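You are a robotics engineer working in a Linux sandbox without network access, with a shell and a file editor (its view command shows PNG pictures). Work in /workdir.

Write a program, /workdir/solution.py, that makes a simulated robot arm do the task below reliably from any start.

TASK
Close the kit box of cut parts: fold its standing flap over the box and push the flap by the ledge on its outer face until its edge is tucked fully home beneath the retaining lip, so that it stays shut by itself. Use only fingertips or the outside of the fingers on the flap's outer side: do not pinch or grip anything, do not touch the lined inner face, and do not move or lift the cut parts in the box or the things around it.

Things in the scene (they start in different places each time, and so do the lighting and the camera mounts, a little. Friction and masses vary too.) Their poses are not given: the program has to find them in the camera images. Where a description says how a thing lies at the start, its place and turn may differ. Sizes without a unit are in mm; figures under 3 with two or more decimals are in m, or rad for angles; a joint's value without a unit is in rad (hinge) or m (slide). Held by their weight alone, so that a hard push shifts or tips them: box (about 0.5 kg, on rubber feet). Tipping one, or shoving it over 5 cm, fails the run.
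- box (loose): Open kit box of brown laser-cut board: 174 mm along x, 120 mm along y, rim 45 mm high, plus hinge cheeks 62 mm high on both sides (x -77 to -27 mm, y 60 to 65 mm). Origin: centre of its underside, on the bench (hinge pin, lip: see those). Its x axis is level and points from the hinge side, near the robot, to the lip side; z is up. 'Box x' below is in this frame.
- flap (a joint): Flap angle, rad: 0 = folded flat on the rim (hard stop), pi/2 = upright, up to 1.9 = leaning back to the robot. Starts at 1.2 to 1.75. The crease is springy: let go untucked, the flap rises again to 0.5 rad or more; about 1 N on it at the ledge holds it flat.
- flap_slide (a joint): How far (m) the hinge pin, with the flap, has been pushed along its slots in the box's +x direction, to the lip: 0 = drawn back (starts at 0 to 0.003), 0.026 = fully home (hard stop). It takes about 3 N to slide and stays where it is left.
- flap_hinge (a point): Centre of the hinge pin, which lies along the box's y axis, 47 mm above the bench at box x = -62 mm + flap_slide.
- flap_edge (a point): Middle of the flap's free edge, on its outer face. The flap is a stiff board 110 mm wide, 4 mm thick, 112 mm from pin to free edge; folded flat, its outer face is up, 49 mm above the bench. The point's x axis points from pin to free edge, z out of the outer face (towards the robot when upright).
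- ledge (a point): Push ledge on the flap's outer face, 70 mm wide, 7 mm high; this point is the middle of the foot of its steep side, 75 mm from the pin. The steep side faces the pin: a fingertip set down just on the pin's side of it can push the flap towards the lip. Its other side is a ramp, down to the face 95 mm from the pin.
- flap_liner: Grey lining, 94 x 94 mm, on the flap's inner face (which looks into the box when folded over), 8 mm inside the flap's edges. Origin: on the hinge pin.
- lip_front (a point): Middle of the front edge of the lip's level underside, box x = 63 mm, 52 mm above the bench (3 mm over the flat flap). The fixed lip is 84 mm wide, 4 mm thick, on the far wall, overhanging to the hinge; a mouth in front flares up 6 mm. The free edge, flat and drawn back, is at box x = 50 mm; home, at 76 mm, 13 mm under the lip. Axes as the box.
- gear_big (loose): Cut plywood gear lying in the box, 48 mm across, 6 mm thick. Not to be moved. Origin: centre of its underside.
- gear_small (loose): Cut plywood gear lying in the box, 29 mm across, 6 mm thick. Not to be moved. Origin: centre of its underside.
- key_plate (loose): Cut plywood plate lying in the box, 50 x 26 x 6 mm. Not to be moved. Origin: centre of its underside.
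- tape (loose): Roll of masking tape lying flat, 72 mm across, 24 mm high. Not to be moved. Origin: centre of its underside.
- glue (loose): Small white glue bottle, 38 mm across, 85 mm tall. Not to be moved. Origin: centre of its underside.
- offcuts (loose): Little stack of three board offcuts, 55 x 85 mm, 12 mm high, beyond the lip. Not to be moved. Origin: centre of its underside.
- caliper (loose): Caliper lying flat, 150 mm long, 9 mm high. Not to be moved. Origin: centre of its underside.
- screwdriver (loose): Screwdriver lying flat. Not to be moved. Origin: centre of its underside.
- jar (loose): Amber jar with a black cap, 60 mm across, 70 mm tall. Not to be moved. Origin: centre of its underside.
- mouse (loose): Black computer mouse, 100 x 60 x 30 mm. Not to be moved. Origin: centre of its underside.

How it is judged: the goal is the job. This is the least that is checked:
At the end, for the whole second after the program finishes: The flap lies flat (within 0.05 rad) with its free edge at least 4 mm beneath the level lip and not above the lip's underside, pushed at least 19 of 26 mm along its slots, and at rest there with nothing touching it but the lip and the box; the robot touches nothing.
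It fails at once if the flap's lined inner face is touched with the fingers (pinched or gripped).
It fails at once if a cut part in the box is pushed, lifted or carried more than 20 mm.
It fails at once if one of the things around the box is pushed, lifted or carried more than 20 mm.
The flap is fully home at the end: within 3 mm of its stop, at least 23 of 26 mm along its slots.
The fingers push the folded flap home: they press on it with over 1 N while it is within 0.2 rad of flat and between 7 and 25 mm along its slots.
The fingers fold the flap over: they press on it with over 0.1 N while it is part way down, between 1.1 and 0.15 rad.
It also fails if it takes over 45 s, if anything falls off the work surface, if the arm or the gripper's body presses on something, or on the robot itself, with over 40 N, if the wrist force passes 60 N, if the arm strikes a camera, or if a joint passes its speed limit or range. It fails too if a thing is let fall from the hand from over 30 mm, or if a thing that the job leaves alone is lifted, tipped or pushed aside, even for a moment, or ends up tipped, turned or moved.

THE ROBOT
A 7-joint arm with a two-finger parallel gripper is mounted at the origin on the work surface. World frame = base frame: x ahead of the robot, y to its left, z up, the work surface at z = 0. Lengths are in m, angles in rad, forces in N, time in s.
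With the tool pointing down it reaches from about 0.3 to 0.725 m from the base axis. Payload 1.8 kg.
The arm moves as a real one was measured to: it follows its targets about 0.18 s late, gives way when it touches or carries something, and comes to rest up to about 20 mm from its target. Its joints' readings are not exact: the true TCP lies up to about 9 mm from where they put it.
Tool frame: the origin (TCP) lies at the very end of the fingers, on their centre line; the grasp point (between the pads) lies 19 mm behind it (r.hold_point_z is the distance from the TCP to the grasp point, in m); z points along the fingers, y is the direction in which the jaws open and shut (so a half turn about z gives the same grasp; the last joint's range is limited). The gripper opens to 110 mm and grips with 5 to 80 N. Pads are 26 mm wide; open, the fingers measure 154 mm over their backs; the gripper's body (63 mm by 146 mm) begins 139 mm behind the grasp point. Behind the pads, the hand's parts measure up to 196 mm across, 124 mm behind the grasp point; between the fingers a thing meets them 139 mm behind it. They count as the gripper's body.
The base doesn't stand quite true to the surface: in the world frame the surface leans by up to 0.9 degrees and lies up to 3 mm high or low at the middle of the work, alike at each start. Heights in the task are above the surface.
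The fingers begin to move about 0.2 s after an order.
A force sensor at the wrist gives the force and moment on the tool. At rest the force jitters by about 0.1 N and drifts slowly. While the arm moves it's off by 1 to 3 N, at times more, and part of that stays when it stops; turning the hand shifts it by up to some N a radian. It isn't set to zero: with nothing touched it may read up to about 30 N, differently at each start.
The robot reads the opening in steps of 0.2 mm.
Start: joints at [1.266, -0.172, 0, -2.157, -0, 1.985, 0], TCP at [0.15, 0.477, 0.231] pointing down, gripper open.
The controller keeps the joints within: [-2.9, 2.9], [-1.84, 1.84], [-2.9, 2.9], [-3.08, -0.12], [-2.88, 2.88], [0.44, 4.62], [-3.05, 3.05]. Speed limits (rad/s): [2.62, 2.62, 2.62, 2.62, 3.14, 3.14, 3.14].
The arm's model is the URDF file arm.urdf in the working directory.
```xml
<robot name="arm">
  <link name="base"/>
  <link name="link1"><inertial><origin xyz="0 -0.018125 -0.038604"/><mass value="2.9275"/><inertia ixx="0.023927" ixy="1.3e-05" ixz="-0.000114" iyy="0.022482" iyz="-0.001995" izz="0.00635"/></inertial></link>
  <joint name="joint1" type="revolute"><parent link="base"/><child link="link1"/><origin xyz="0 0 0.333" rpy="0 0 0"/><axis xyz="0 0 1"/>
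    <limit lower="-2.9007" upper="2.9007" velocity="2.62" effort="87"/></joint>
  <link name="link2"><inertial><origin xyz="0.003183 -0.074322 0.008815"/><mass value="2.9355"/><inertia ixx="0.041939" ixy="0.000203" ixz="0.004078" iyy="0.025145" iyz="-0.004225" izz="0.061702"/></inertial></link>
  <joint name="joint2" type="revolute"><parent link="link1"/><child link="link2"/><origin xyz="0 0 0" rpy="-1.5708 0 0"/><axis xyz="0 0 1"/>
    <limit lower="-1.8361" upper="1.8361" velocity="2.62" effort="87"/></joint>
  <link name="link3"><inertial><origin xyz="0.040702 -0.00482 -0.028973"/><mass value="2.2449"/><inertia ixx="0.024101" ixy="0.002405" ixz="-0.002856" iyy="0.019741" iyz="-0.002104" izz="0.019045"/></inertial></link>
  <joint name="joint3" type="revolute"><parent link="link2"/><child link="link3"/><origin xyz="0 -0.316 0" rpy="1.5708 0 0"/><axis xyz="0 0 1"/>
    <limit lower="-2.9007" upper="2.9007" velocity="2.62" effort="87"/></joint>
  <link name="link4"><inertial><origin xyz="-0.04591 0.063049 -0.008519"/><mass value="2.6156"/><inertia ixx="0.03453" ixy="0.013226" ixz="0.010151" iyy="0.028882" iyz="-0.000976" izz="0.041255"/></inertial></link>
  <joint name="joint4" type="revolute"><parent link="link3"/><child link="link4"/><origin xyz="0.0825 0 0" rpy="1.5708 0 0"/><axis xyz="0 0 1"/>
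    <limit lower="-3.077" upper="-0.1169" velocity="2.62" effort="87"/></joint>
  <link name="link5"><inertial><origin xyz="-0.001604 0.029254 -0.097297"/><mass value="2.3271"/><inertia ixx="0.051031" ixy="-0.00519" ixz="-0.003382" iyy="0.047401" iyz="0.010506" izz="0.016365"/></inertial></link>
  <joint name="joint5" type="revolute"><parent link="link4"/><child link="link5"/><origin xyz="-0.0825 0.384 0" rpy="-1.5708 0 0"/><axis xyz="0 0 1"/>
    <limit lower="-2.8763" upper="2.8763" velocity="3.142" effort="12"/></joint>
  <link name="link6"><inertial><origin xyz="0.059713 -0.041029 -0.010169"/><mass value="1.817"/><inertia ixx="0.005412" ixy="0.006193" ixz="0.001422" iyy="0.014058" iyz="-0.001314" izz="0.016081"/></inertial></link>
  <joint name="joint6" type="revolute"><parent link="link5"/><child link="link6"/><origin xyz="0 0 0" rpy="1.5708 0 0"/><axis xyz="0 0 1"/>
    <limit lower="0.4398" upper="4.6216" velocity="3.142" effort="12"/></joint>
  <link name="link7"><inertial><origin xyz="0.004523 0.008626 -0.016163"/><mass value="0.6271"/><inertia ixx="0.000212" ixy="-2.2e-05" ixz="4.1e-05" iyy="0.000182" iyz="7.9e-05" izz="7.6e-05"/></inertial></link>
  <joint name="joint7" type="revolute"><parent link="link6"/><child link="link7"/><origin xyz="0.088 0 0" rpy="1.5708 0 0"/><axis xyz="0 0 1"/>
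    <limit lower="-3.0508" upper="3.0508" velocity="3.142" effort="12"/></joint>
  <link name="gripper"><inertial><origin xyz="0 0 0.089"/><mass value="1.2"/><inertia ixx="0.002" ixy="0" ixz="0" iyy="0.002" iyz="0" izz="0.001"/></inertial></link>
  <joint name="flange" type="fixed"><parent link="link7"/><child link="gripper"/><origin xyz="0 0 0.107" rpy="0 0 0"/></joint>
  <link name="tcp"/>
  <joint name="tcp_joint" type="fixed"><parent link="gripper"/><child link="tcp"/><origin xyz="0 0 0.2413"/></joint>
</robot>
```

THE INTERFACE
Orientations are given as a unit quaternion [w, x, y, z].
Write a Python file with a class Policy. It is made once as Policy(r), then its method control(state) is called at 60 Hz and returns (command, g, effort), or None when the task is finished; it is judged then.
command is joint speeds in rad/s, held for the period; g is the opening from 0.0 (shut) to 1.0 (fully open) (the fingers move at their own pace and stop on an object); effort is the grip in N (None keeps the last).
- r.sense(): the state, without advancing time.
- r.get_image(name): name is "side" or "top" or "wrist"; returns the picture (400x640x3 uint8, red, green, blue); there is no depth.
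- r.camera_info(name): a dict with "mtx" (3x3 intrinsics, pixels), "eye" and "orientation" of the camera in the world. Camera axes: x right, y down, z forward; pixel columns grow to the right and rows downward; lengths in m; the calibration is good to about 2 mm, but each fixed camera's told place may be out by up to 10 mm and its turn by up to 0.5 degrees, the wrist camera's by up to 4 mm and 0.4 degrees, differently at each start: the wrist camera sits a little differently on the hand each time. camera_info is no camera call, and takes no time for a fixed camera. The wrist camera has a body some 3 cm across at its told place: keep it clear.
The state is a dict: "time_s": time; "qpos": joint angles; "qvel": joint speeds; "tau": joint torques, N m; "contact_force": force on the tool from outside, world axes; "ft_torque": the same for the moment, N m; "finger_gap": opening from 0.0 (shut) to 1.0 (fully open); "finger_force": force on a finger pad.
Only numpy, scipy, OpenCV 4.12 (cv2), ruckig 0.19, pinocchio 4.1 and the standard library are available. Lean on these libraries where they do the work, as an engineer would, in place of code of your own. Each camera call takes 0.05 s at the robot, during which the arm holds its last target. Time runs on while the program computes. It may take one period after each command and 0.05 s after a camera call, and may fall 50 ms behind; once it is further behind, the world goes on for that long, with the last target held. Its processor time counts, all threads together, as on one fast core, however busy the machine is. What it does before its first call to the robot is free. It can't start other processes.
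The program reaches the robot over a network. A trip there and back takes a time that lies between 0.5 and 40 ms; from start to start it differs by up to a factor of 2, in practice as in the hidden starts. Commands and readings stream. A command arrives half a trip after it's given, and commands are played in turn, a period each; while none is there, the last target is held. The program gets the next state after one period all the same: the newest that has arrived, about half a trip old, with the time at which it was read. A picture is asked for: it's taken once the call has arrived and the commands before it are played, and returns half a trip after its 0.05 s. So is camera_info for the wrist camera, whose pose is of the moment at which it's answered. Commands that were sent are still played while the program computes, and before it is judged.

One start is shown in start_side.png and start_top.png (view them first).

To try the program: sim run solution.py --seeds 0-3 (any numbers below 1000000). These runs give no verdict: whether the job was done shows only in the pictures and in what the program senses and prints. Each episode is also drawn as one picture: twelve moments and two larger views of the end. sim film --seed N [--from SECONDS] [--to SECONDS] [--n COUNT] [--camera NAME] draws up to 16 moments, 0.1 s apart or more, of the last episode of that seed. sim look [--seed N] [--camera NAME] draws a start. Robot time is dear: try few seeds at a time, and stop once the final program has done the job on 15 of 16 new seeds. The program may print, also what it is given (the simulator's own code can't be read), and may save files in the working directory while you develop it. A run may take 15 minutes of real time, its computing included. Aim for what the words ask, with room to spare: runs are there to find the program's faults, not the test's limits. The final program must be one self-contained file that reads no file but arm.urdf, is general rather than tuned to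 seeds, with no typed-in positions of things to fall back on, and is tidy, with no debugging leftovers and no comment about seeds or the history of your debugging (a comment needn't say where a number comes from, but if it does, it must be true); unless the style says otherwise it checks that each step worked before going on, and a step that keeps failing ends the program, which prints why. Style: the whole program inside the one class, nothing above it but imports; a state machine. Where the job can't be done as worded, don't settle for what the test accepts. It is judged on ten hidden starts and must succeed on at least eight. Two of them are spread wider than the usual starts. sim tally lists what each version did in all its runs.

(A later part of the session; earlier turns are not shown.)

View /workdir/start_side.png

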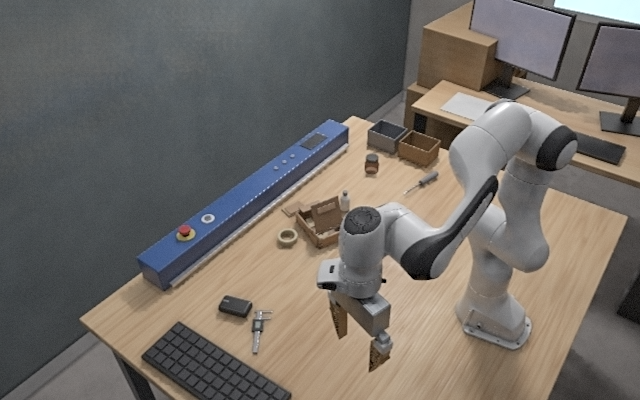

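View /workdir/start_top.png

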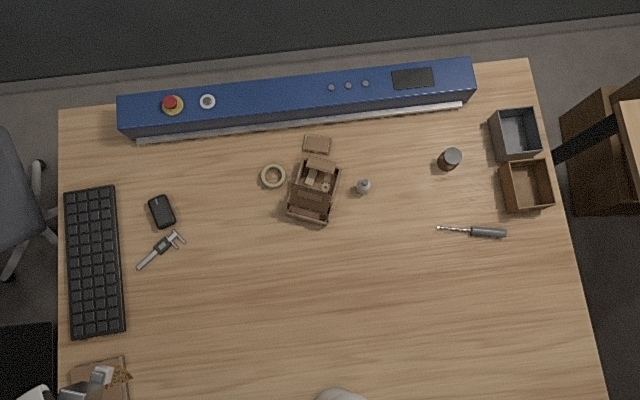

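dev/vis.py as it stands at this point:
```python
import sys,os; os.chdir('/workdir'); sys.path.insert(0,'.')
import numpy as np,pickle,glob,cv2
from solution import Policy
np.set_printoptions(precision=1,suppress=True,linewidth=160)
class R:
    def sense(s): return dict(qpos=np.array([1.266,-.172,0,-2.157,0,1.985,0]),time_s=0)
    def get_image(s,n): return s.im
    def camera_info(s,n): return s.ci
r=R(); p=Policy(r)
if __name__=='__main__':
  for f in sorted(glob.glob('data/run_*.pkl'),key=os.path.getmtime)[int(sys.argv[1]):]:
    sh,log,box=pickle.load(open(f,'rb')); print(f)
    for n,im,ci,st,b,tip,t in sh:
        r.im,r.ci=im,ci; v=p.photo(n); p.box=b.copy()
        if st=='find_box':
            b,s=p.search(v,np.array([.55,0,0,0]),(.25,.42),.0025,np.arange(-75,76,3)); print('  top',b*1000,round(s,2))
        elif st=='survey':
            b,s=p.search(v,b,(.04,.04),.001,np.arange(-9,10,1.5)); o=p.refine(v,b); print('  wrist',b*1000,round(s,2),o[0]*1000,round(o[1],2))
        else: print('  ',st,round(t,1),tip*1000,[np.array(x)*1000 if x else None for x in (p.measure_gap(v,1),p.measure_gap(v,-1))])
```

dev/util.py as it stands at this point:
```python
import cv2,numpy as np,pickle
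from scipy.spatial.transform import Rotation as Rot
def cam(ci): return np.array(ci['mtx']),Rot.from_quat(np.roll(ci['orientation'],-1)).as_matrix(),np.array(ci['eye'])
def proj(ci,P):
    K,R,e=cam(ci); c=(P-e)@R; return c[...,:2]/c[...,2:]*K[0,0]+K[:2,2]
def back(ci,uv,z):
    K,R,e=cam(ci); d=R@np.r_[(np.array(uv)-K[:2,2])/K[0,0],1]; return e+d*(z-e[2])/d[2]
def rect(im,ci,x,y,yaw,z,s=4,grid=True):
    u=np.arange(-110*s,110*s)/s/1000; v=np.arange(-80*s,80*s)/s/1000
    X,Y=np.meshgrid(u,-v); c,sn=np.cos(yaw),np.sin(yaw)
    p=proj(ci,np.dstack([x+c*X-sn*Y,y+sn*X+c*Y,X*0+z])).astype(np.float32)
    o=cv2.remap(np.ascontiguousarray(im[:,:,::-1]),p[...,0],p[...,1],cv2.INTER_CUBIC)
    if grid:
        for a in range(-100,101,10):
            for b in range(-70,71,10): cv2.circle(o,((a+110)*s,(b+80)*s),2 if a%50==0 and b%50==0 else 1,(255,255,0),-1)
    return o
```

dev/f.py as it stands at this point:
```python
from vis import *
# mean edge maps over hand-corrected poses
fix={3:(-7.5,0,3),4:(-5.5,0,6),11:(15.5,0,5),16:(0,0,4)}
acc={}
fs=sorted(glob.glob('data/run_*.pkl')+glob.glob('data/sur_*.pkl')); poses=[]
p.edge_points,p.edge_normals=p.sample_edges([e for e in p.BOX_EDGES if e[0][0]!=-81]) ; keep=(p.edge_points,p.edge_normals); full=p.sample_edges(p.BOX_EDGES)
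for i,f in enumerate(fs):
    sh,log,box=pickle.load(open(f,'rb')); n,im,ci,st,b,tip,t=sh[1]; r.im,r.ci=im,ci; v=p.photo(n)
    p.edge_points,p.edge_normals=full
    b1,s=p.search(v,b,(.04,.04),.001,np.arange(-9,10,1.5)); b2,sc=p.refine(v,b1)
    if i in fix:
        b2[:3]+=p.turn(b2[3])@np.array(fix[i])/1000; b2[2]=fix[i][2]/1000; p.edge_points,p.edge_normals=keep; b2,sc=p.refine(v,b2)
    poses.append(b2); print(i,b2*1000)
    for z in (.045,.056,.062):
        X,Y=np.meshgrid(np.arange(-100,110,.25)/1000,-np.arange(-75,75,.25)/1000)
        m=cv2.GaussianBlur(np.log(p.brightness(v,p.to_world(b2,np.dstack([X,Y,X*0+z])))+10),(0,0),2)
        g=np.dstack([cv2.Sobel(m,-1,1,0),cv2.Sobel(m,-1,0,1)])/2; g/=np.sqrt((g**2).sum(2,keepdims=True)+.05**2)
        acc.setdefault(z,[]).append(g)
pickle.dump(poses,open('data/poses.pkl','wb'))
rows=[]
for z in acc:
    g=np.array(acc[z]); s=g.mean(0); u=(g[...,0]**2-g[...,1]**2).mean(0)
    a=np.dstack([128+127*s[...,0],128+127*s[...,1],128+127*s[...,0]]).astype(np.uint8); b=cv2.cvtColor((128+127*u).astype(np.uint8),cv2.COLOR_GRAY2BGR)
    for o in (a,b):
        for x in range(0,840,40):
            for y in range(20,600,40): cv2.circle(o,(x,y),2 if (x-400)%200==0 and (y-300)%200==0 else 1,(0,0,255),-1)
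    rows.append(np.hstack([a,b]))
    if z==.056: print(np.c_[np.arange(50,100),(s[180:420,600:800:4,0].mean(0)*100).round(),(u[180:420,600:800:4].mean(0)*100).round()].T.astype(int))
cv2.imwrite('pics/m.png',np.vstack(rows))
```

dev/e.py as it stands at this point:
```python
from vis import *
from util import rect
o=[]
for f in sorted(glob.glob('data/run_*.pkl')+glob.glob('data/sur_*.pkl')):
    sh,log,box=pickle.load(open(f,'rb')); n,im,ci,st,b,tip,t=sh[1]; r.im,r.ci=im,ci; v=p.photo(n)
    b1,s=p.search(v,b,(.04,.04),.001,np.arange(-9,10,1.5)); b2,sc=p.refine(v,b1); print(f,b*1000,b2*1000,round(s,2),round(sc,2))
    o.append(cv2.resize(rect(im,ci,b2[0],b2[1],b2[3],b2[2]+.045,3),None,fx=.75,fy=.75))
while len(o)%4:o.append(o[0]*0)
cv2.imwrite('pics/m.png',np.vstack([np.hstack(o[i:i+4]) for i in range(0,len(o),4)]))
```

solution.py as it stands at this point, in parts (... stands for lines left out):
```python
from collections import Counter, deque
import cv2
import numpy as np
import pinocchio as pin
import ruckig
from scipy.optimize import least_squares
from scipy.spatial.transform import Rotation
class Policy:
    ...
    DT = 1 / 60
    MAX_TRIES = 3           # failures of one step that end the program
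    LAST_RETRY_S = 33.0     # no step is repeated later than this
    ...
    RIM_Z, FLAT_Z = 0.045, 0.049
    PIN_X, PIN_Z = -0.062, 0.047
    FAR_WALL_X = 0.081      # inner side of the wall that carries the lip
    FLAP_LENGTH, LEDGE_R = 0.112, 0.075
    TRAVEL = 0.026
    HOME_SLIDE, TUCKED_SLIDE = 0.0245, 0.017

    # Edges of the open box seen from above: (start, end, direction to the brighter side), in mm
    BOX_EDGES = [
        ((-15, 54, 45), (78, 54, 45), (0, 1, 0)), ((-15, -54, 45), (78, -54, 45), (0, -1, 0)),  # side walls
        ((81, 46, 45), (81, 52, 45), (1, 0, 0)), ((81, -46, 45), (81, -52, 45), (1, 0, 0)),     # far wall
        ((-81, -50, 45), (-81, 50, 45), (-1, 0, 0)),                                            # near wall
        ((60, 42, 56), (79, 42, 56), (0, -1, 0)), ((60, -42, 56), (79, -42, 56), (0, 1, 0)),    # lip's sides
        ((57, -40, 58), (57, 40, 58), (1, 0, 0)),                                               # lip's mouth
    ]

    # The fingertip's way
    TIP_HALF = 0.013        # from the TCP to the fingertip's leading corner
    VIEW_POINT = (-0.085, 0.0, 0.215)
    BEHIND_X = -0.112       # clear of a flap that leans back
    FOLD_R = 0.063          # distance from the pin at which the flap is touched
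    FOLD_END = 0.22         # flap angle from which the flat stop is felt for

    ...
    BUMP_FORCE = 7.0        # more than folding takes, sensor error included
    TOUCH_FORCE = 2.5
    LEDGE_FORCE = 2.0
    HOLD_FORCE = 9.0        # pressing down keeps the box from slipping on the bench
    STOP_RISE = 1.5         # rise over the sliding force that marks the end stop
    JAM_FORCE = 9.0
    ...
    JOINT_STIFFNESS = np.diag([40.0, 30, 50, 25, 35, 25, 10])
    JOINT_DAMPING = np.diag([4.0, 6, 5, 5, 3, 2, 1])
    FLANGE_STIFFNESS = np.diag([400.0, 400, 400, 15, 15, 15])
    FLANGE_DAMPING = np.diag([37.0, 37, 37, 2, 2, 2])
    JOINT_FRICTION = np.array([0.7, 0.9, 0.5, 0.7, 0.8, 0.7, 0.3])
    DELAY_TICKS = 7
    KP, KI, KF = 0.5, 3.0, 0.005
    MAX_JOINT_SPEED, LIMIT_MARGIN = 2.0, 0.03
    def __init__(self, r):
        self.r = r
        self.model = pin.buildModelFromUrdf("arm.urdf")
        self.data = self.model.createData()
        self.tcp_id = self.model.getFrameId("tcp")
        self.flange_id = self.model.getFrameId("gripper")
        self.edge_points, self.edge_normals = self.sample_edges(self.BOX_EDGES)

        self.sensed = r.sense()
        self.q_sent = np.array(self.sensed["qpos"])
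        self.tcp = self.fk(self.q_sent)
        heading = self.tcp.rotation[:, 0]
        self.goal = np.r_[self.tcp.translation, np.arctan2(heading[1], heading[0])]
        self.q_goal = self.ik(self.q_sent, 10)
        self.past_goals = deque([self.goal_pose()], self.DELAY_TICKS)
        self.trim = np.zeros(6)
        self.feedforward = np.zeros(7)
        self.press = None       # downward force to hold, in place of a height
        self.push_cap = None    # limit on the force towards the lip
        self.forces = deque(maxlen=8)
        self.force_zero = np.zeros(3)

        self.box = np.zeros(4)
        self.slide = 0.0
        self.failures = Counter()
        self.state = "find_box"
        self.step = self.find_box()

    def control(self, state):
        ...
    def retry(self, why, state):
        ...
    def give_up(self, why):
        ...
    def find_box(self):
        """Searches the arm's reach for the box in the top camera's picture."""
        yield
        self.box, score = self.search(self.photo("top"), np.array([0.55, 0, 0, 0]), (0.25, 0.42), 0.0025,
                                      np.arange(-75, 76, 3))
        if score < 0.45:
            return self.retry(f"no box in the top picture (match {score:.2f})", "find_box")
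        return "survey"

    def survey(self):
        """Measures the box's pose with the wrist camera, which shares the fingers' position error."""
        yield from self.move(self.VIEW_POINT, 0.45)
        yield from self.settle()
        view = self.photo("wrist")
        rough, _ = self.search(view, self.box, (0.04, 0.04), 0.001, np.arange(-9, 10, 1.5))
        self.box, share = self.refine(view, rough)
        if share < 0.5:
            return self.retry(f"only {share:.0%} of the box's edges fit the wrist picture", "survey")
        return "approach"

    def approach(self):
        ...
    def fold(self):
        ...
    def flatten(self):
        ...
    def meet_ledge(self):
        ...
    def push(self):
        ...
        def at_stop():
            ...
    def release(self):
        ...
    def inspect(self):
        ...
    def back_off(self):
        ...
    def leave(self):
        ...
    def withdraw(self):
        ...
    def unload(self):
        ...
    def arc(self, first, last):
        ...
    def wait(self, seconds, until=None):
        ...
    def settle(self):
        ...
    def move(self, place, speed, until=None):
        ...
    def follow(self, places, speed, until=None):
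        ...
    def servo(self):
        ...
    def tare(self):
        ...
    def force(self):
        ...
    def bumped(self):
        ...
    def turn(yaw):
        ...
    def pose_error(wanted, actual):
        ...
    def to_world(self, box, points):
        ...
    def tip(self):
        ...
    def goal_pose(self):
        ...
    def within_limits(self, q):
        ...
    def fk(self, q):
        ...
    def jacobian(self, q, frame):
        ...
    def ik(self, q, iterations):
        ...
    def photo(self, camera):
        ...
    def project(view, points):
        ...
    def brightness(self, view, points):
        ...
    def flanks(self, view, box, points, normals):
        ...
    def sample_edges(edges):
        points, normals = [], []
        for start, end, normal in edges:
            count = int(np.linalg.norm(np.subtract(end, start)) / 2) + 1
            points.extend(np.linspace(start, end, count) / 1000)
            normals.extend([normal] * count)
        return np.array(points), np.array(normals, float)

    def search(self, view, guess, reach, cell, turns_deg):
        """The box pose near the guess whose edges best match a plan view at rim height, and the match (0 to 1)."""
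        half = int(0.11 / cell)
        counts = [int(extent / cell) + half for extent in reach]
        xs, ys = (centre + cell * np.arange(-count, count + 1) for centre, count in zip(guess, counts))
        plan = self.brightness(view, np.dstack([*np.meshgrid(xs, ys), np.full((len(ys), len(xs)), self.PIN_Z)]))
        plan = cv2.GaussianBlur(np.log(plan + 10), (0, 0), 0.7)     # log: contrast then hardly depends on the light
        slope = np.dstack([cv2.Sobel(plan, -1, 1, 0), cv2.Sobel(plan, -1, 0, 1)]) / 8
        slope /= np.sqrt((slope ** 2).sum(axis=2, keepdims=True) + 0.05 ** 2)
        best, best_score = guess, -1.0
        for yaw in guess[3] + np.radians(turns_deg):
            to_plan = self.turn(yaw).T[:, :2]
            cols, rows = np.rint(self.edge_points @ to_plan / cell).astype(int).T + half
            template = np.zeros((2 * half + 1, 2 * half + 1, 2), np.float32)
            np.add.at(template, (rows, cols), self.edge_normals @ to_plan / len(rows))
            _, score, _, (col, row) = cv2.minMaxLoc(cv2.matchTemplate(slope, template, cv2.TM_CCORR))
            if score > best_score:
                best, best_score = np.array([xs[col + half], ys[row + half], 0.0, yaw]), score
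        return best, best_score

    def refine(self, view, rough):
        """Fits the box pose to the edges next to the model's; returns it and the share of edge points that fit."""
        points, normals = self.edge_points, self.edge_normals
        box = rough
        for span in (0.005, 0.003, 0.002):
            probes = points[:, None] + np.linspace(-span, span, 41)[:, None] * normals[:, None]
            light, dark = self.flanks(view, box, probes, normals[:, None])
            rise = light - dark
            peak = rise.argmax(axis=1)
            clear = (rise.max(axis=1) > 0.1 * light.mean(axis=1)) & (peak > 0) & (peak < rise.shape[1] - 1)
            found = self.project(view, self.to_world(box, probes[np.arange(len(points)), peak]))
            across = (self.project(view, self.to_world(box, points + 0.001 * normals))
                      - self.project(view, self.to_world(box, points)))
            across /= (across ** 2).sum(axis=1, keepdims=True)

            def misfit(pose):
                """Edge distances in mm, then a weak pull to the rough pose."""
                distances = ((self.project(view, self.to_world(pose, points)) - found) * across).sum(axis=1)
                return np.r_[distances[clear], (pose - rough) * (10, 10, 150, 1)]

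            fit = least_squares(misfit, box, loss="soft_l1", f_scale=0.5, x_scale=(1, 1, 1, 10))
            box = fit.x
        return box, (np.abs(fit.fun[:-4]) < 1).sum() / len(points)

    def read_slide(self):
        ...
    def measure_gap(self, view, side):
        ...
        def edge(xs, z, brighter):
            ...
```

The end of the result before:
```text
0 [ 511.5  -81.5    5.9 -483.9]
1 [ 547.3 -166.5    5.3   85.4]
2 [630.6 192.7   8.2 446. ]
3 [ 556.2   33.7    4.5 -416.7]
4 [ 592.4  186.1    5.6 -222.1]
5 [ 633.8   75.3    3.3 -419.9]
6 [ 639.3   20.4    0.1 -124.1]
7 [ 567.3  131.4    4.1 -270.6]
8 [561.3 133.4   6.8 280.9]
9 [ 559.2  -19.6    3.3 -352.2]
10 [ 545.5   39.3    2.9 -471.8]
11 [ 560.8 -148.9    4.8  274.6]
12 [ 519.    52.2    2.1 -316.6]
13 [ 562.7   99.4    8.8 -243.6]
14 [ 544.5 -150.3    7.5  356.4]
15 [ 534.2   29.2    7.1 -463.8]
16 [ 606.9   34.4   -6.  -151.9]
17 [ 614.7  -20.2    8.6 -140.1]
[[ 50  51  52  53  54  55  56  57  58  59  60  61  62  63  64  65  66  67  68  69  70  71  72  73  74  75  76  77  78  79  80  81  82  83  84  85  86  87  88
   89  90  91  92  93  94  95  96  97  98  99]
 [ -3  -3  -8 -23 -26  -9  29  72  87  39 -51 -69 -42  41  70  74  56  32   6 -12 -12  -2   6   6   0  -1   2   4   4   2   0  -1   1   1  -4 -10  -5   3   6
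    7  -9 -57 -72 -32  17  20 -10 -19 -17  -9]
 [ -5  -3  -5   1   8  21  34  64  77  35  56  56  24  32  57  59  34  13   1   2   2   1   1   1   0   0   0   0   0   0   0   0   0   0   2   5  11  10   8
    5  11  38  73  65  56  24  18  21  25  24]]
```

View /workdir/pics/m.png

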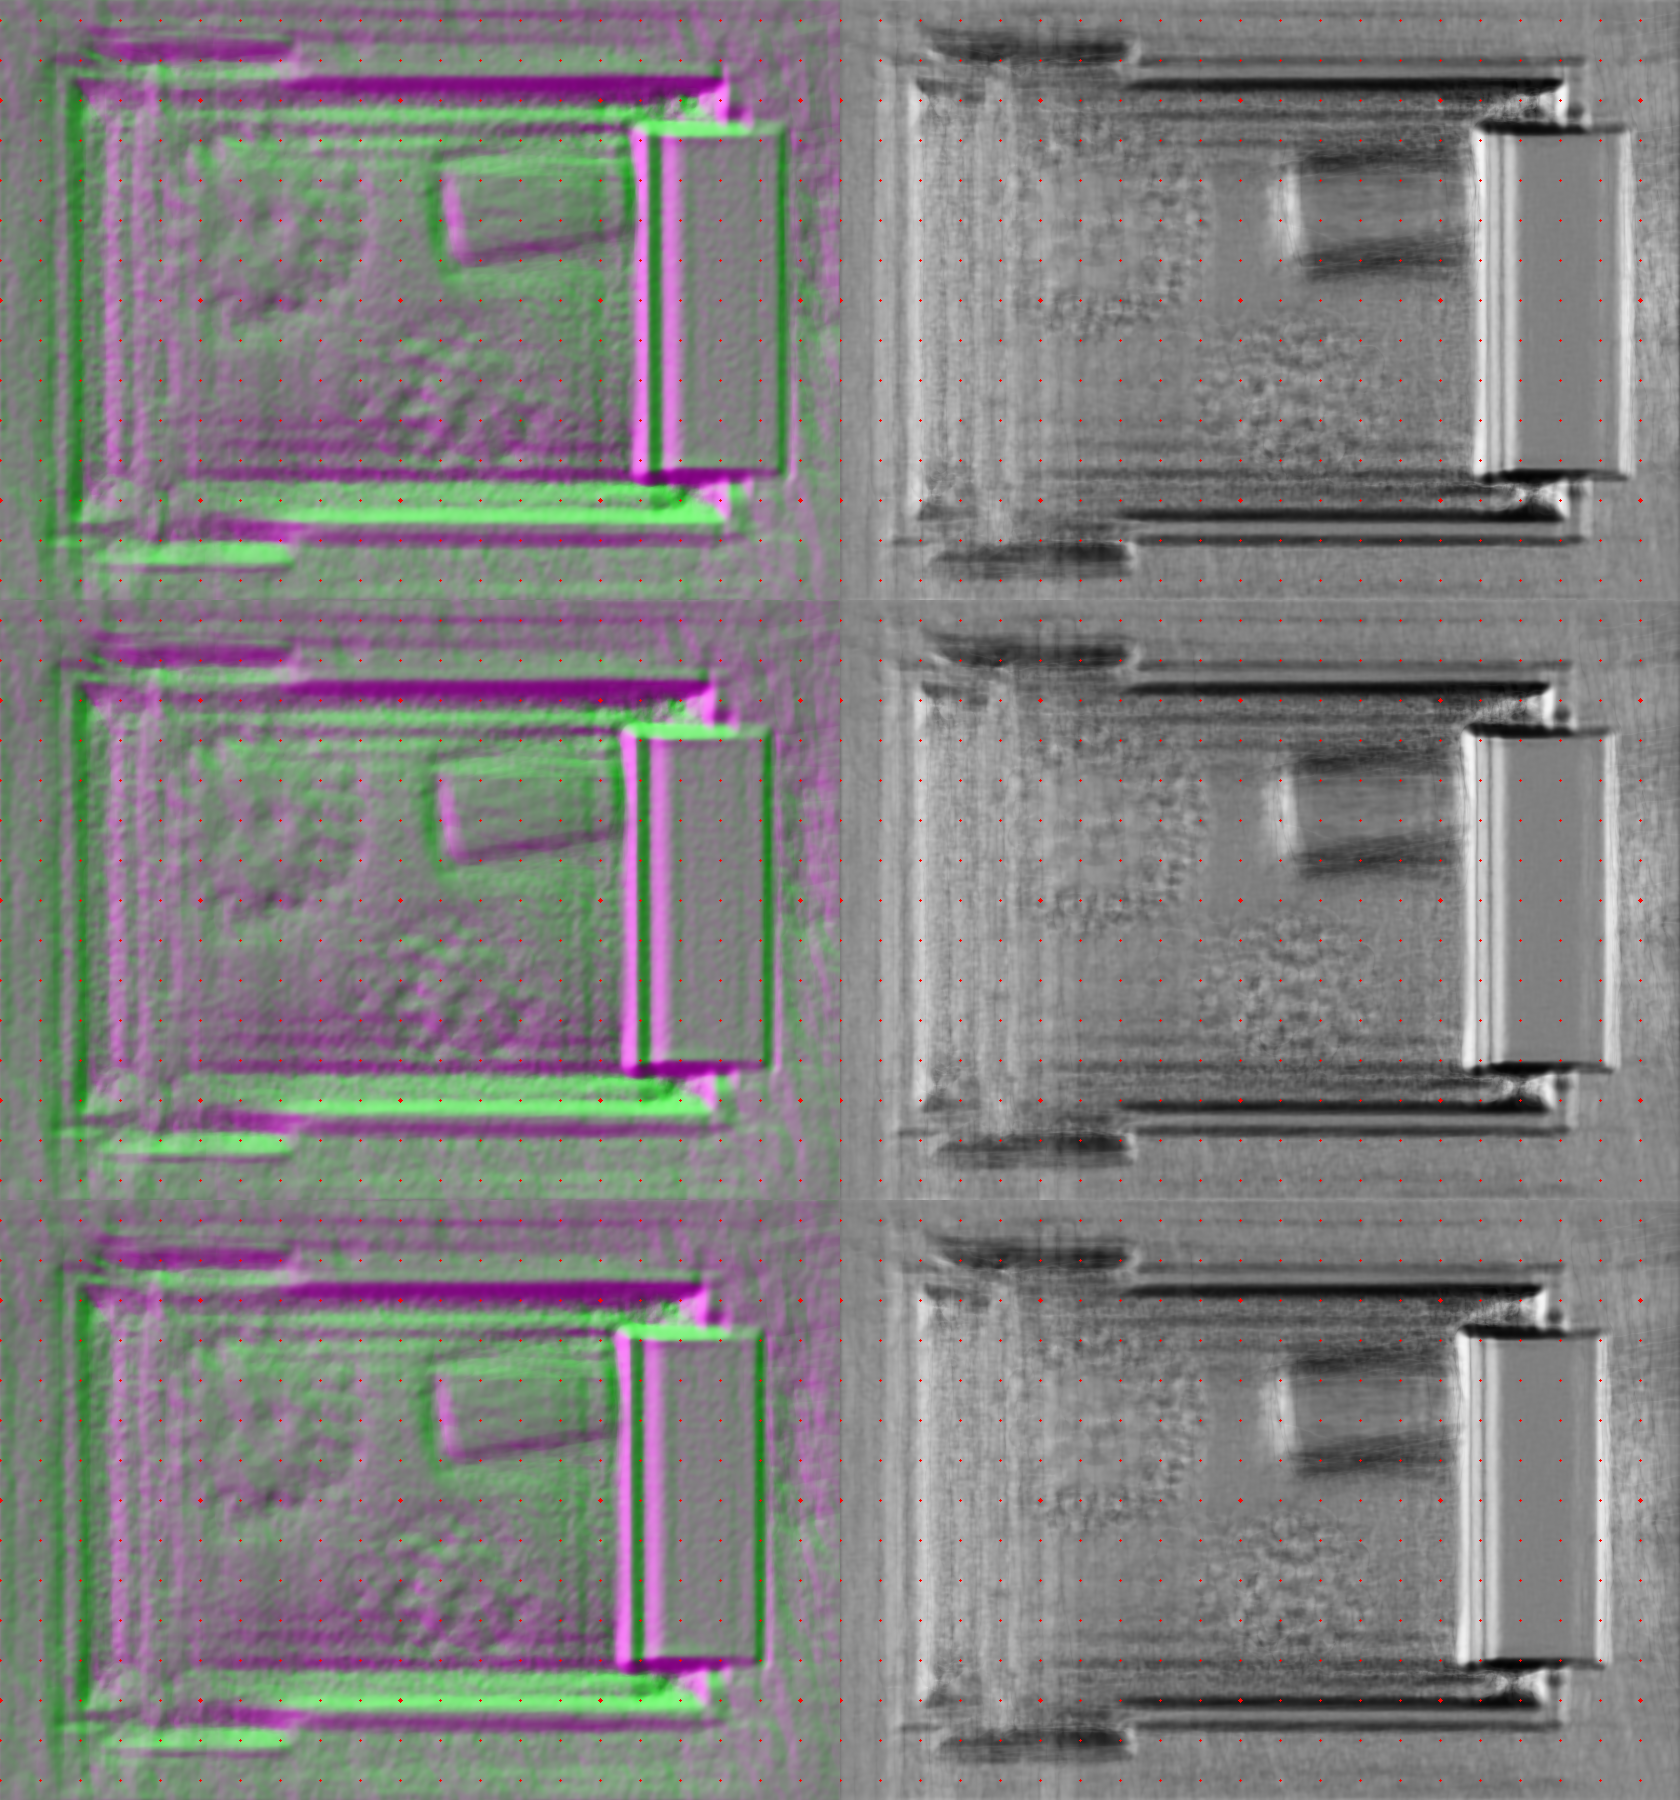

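```bash
cd /workdir; python3 - <<'E'
s=open('solution.py').read()
def rep(a,b):
    global s
    assert s.count(a)==1,a
    s=s.replace(a,b)
a=s.index("    # Edges of the open box"); b=s.index("    # The fingertip's way")
s=s[:a]+'''    # Edges of the box seen from above, on its +y half: (start, end, direction to the brighter side), in mm
    SIDE_WALL = ((-15, 54, 45), (78, 54, 45), (0, 1, 0))
    NEAR_WALL = ((-81, 1, 45), (-81, 50, 45), (-1, 0, 0))
    FAR_WALL = ((81, 46, 45), (81, 52, 45), (1, 0, 0))
    RIM_OUTSIDE = ((0, 60, 45), (84, 60, 45), (0, -1, 0))
    CHEEK = ((-60, 60, 62), (-30, 60, 62), (0, 1, 0))
    LIP_SIDE = ((60, 42, 56), (88, 42, 56), (0, -1, 0))
    MOUTH = ((57, 1, 58), (57, 40, 58), (1, 0, 0))
    LIP_LINES = [((59.7, 1, 61), (59.7, 40, 61), (-1, 0, 0)),   # ridge of the mouth
                 ((64.6, 1, 56), (64.6, 40, 56), (1, 0, 0)),    # crease behind it
                 ((92, 1, 56), (92, 40, 56), (-1, 0, 0))]       # back edge

'''+s[b:]
rep('''        self.edge_points, self.edge_normals = self.sample_edges(self.BOX_EDGES)
''','''        lip = [self.FAR_WALL, self.LIP_SIDE, self.MOUTH]
        self.distant_edges = self.sample_edges(lip + [self.SIDE_WALL, self.NEAR_WALL])
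        self.open_edges = self.sample_edges(lip + self.LIP_LINES + [self.SIDE_WALL, self.RIM_OUTSIDE, self.CHEEK])
        self.lip_edges = self.sample_edges(lip + self.LIP_LINES)
''')
rep('''        self.box, score = self.search(self.photo("top"), np.array([0.55, 0, 0, 0]), (0.25, 0.42), 0.0025,
                                      np.arange(-75, 76, 3))
''','''        self.box, score = self.search(self.photo("top"), self.distant_edges, np.array([0.55, 0, 0, 0]),
                                      (0.25, 0.42), 0.0025, np.arange(-75, 76, 3))
''')
rep('''self.search(view, self.box, (0.04, 0.04), 0.001, np.arange(-9, 10, 1.5))
        self.box, share = self.refine(view, rough)''','''self.search(view, self.open_edges, self.box, (0.055, 0.055), 0.001, np.arange(-10, 11))
        self.box, share = self.refine(view, self.open_edges, rough)''')
rep('''        points, normals = [], []
''','''        """Points about 2 mm apart on the edges and their mirror images, in m, and their normals."""
        points, normals = [], []
''')
rep('''        return np.array(points), np.array(normals, float)
''','''        return [np.vstack([half, np.multiply(half, (1.0, -1.0, 1.0))]) for half in (points, normals)]
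''')
a=s.index("    def search("); b=s.index("            probes = points[:, None]")
s=s[:a]+'''    def search(self, view, edges, guess, reach, cell, turns_deg):
        """The box pose near the guess whose edges best match a plan view at rim height, and the match (0 to 1)."""
        points, normals = edges
        half, height = int(0.115 / cell), guess[2] + self.RIM_Z
        counts = [int(extent / cell) + half for extent in reach]
        xs, ys = (centre + cell * np.arange(-count, count + 1) for centre, count in zip(guess, counts))
        plan = self.brightness(view, np.dstack([*np.meshgrid(xs, ys), np.full((len(ys), len(xs)), height)]))
        plan = cv2.GaussianBlur(np.log(plan + 10), (0, 0), 0.7)     # log: contrast then hardly depends on the light
        slope = np.dstack([cv2.Sobel(plan, -1, 1, 0), cv2.Sobel(plan, -1, 0, 1)]) / 8
        slope /= np.sqrt((slope ** 2).sum(axis=2, keepdims=True) + 0.05 ** 2)
        best, best_score = guess, -1.0
        for yaw in guess[3] + np.radians(turns_deg):
            rays = self.to_world(np.r_[guess[:3], yaw], points) - view["eye"]
            on_plan = view["eye"] + rays * (height - view["eye"][2]) / rays[:, 2:]
            cols, rows = np.rint((on_plan - guess[:3])[:, :2] / cell).astype(int).T + half
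            template = np.zeros((2 * half + 1, 2 * half + 1, 2), np.float32)
            np.add.at(template, (rows, cols), (normals @ self.turn(yaw).T)[:, :2] / len(points))
            _, score, _, (col, row) = cv2.minMaxLoc(cv2.matchTemplate(slope, template, cv2.TM_CCORR))
            if score > best_score:
                best, best_score = np.array([xs[col + half], ys[row + half], guess[2], yaw]), score
        return best, best_score

    def refine(self, view, edges, rough):
        """Fits the box pose to the edges next to the model's; returns it and the share of edge points that fit."""
        points, normals = edges
        box = rough
        for span in (0.003, 0.002, 0.002):
'''+s[b:]
rep("(pose - rough) * (10, 10, 150, 1)","(pose - rough) * (10, 10, 300, 1)")
open('solution.py','w').write(s)
E
cat > dev/e.py <<'E'
from vis import *
from util import rect
import time
o=[]; poses=pickle.load(open('data/poses.pkl','rb')); rng=np.random.default_rng(0)
M=[]; orig=cv2.matchTemplate
def mt(*a): M.append(orig(*a)); return M[-1]
cv2.matchTemplate=mt
def second(k=4):
    b=np.max(M,0); M.clear(); i,j=np.unravel_index(b.argmax(),b.shape); b[max(0,i-k):i+k+1,max(0,j-k):j+k+1]=0; return b.max().round(2)
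for i,f in enumerate(sorted(glob.glob('data/run_*.pkl')+glob.glob('data/sur_*.pkl'))):
    sh,log,box=pickle.load(open(f,'rb'))
    r.im,r.ci=sh[0][1:3]; b0,s0=p.search(p.photo('top'),p.distant_edges,np.array([.55,0,0,0]),(.25,.42),.0025,np.arange(-75,76,3)); s02=second(12)
    n,im,ci,st,b,tip,t=sh[1]; r.im,r.ci=im,ci; v=p.photo(n); t0=time.process_time()
    b1,s=p.search(v,p.open_edges,b,(.055,.055),.001,np.arange(-10,11)); s2=second(); b2,sc=p.refine(v,p.open_edges,b1)
    print(i,'top',round(s0,2),s02,(b0-b2)*1000,'wrist',round(s,2),s2,round(sc,2),(b2-b1)*1000,'z',round(b2[2]*1000,1),round(time.process_time()-t0,2))
    o.append(cv2.resize(rect(im,ci,b2[0],b2[1],b2[3],b2[2]+.045,3),None,fx=.75,fy=.75))
    for n,im,ci,st,b,tip,t in sh[2:6]:
        if st in('approach','fold','release'): continue
        r.im,r.ci=im,ci; v=p.photo(n); b1,s=p.search(v,p.lip_edges,b,(.02,.02),.001,np.arange(-3,4)); s2=second(); b2,sc=p.refine(v,p.lip_edges,b1); p.box=b2
        print('     ',st,round(s,2),s2,round(sc,2),(b2-b)*1000,[np.array(x)*1000 if x else None for x in (p.measure_gap(v,1),p.measure_gap(v,-1))])
while len(o)%4:o.append(o[0]*0)
cv2.imwrite('pics/m.png',np.vstack([np.hstack(o[i:i+4]) for i in range(0,len(o),4)]))
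E
cd dev; python3 e.py
```

View /workdir/pics/m.png

```text
0 top 0.84 0.52 [  1.    8.8  -6.  -37.4] wrist 0.79 0.52 0.8 [-1.   1.7  6.   2.5] z 6.0 0.15
      flatten 0.92 0.72 0.98 [-1.   1.6  2.3  7.7] [array([ 4.4, -0.6]), array([ 3.8, -0.6])]
      push 0.68 0.53 0.83 [ 4.5 -3.1 -0.1 15.8] [array([27.2, -0. ]), array([26.4, -0.8])]
1 top 0.67 0.47 [ -2.5   1.3  -4.4 -27.1] wrist 0.54 0.49 0.59 [-1.   0.7  4.4 -7.8] z 4.4 0.15
      flatten 0.42 0.4 0.66 [ 0.2  3.8  0.7 -9.6] [array([ 3.2, -1.2]), array([-3. ,  5.8])]
      meet_ledge 0.49 0.43 0.54 [-7.4  3.   3.4 -8.3] [array([5.6, 6.4]), array([-0.6, 13.2])]
      push 0.46 0.42 0.24 [-6.3  2.9  2.1 -5.2] [array([26.6,  6. ]), array([19.8, 13.4])]
      inspect 0.44 0.38 0.31 [-6.2  1.8  0.4 -0. ] [array([25.8,  6.2]), array([20.4, 11.8])]
2 top 0.83 0.43 [-13.4  14.7  -6.9  24.5] wrist 0.72 0.48 0.8 [-2.6  0.8  6.9 -7. ] z 6.9 0.16
      flatten 0.88 0.68 0.98 [-1.7  1.9  4.5  7.8] [array([ 2.6, -0.2]), array([ 2.6, -0.2])]
      meet_ledge 0.88 0.69 0.98 [-0.9  2.   2.9  7.2] [array([ 4.8, -0.4]), array([ 4.4, -0.2])]
      push 0.72 0.57 0.89 [-0.5  1.4  1.7 13.4] [array([26.8, -0. ]), array([18.6,  7. ])]
      push 0.7 0.55 0.86 [-0.6  1.7  2.2 10.1] [array([27. , -0.2]), array([26.6, -0.4])]
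3 top 0.75 0.46 [ 4.2  8.6 -5.2 -2.4] wrist 0.66 0.45 0.74 [-1.2  1.4  5.2  2.4] z 5.2 0.14
      flatten 0.84 0.66 0.99 [-10.8   6.3   2.9   9.6] [array([ 2. , -0.2]), array([ 1.8, -0. ])]
      flatten 0.84 0.65 0.99 [-10.9   6.2   3.   10. ] [array([1.6, 0.2]), array([ 2.2, -0.4])]
      flatten 0.84 0.67 0.99 [-11.    6.1   2.6  11.4] [array([ 1.8, -0. ]), array([ 2.2, -0.6])]
      flatten 0.84 0.67 0.99 [-11.    6.1   2.4  11.8] [array([ 2. , -0.2]), array([ 2.2, -0.6])]
4 top 0.71 0.42 [-12.1   3.9  -6.   10.9] wrist 0.76 0.51 0.83 [-1.9  1.1  6.   6.6] z 6.0 0.14
5 top 0.82 0.58 [-19.    5.   -2.4   1.2] wrist 0.82 0.56 0.87 [-1.5  0.5  2.4 -1.2] z 2.4 0.15
6 top 0.84 0.44 [-9.   3.7 -8.  22.3] wrist 0.66 0.44 0.72 [-3.   0.8  8.  -4.8] z 8.0 0.14
7 top 0.61 0.49 [-11.6   0.6  -5.7  15.3] wrist 0.7 0.56 0.66 [-1.4  0.9  5.7  2.1] z 5.7 0.14
8 top 0.88 0.51 [ -6.5   1.9  -6.2 -21.6] wrist 0.69 0.42 0.73 [ -2.   -0.4   6.2 -13.3] z 6.2 0.14
9 top 0.85 0.43 [ -9.2   4.5  -3.8 -13.5] wrist 0.7 0.48 0.78 [-1.8  1.   3.8 -4. ] z 3.8 0.15
10 top 0.77 0.45 [-17.3   5.5  -4.1  -1.4] wrist 0.73 0.49 0.79 [-1.7  0.5  4.1  1.4] z 4.1 0.14
11 top 0.74 0.49 [ 2.1 16.3 -5.5 -9.6] wrist 0.61 0.48 0.65 [-1.6  0.7  5.5 -7.9] z 5.5 0.17
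12 top 0.76 0.49 [-10.9   8.9  -7.5   7.7] wrist 0.73 0.59 0.72 [-2.6  1.1  7.5  9.8] z 7.5 0.17
13 top 0.67 0.44 [ -0.2  15.7  -8.3 -19.9] wrist 0.63 0.45 0.8 [-1.8  1.3  8.3  2.4] z 8.3 0.16
14 top 0.63 0.45 [-21.1  12.7  -3.5   8.2] wrist 0.68 0.55 0.73 [-0.9  0.3  3.5 -8.2] z 3.5 0.15
15 top 0.6 0.5 [-1.3 -1.5 -6.6 37.7] wrist 0.71 0.53 0.72 [-2.2  1.   6.6 14.7] z 6.6 0.16
16 top 0.83 0.43 [-11.9  -3.1  -7.2  -3.4] wrist 0.71 0.49 0.81 [-2.1  0.1  7.2  3.4] z 7.2 0.14
17 top 0.7 0.39 [-19.6  17.5  -8.7 -15.5] wrist 0.67 0.41 0.75 [-3.4  1.5  8.7 -2. ] z 8.7 0.15
```

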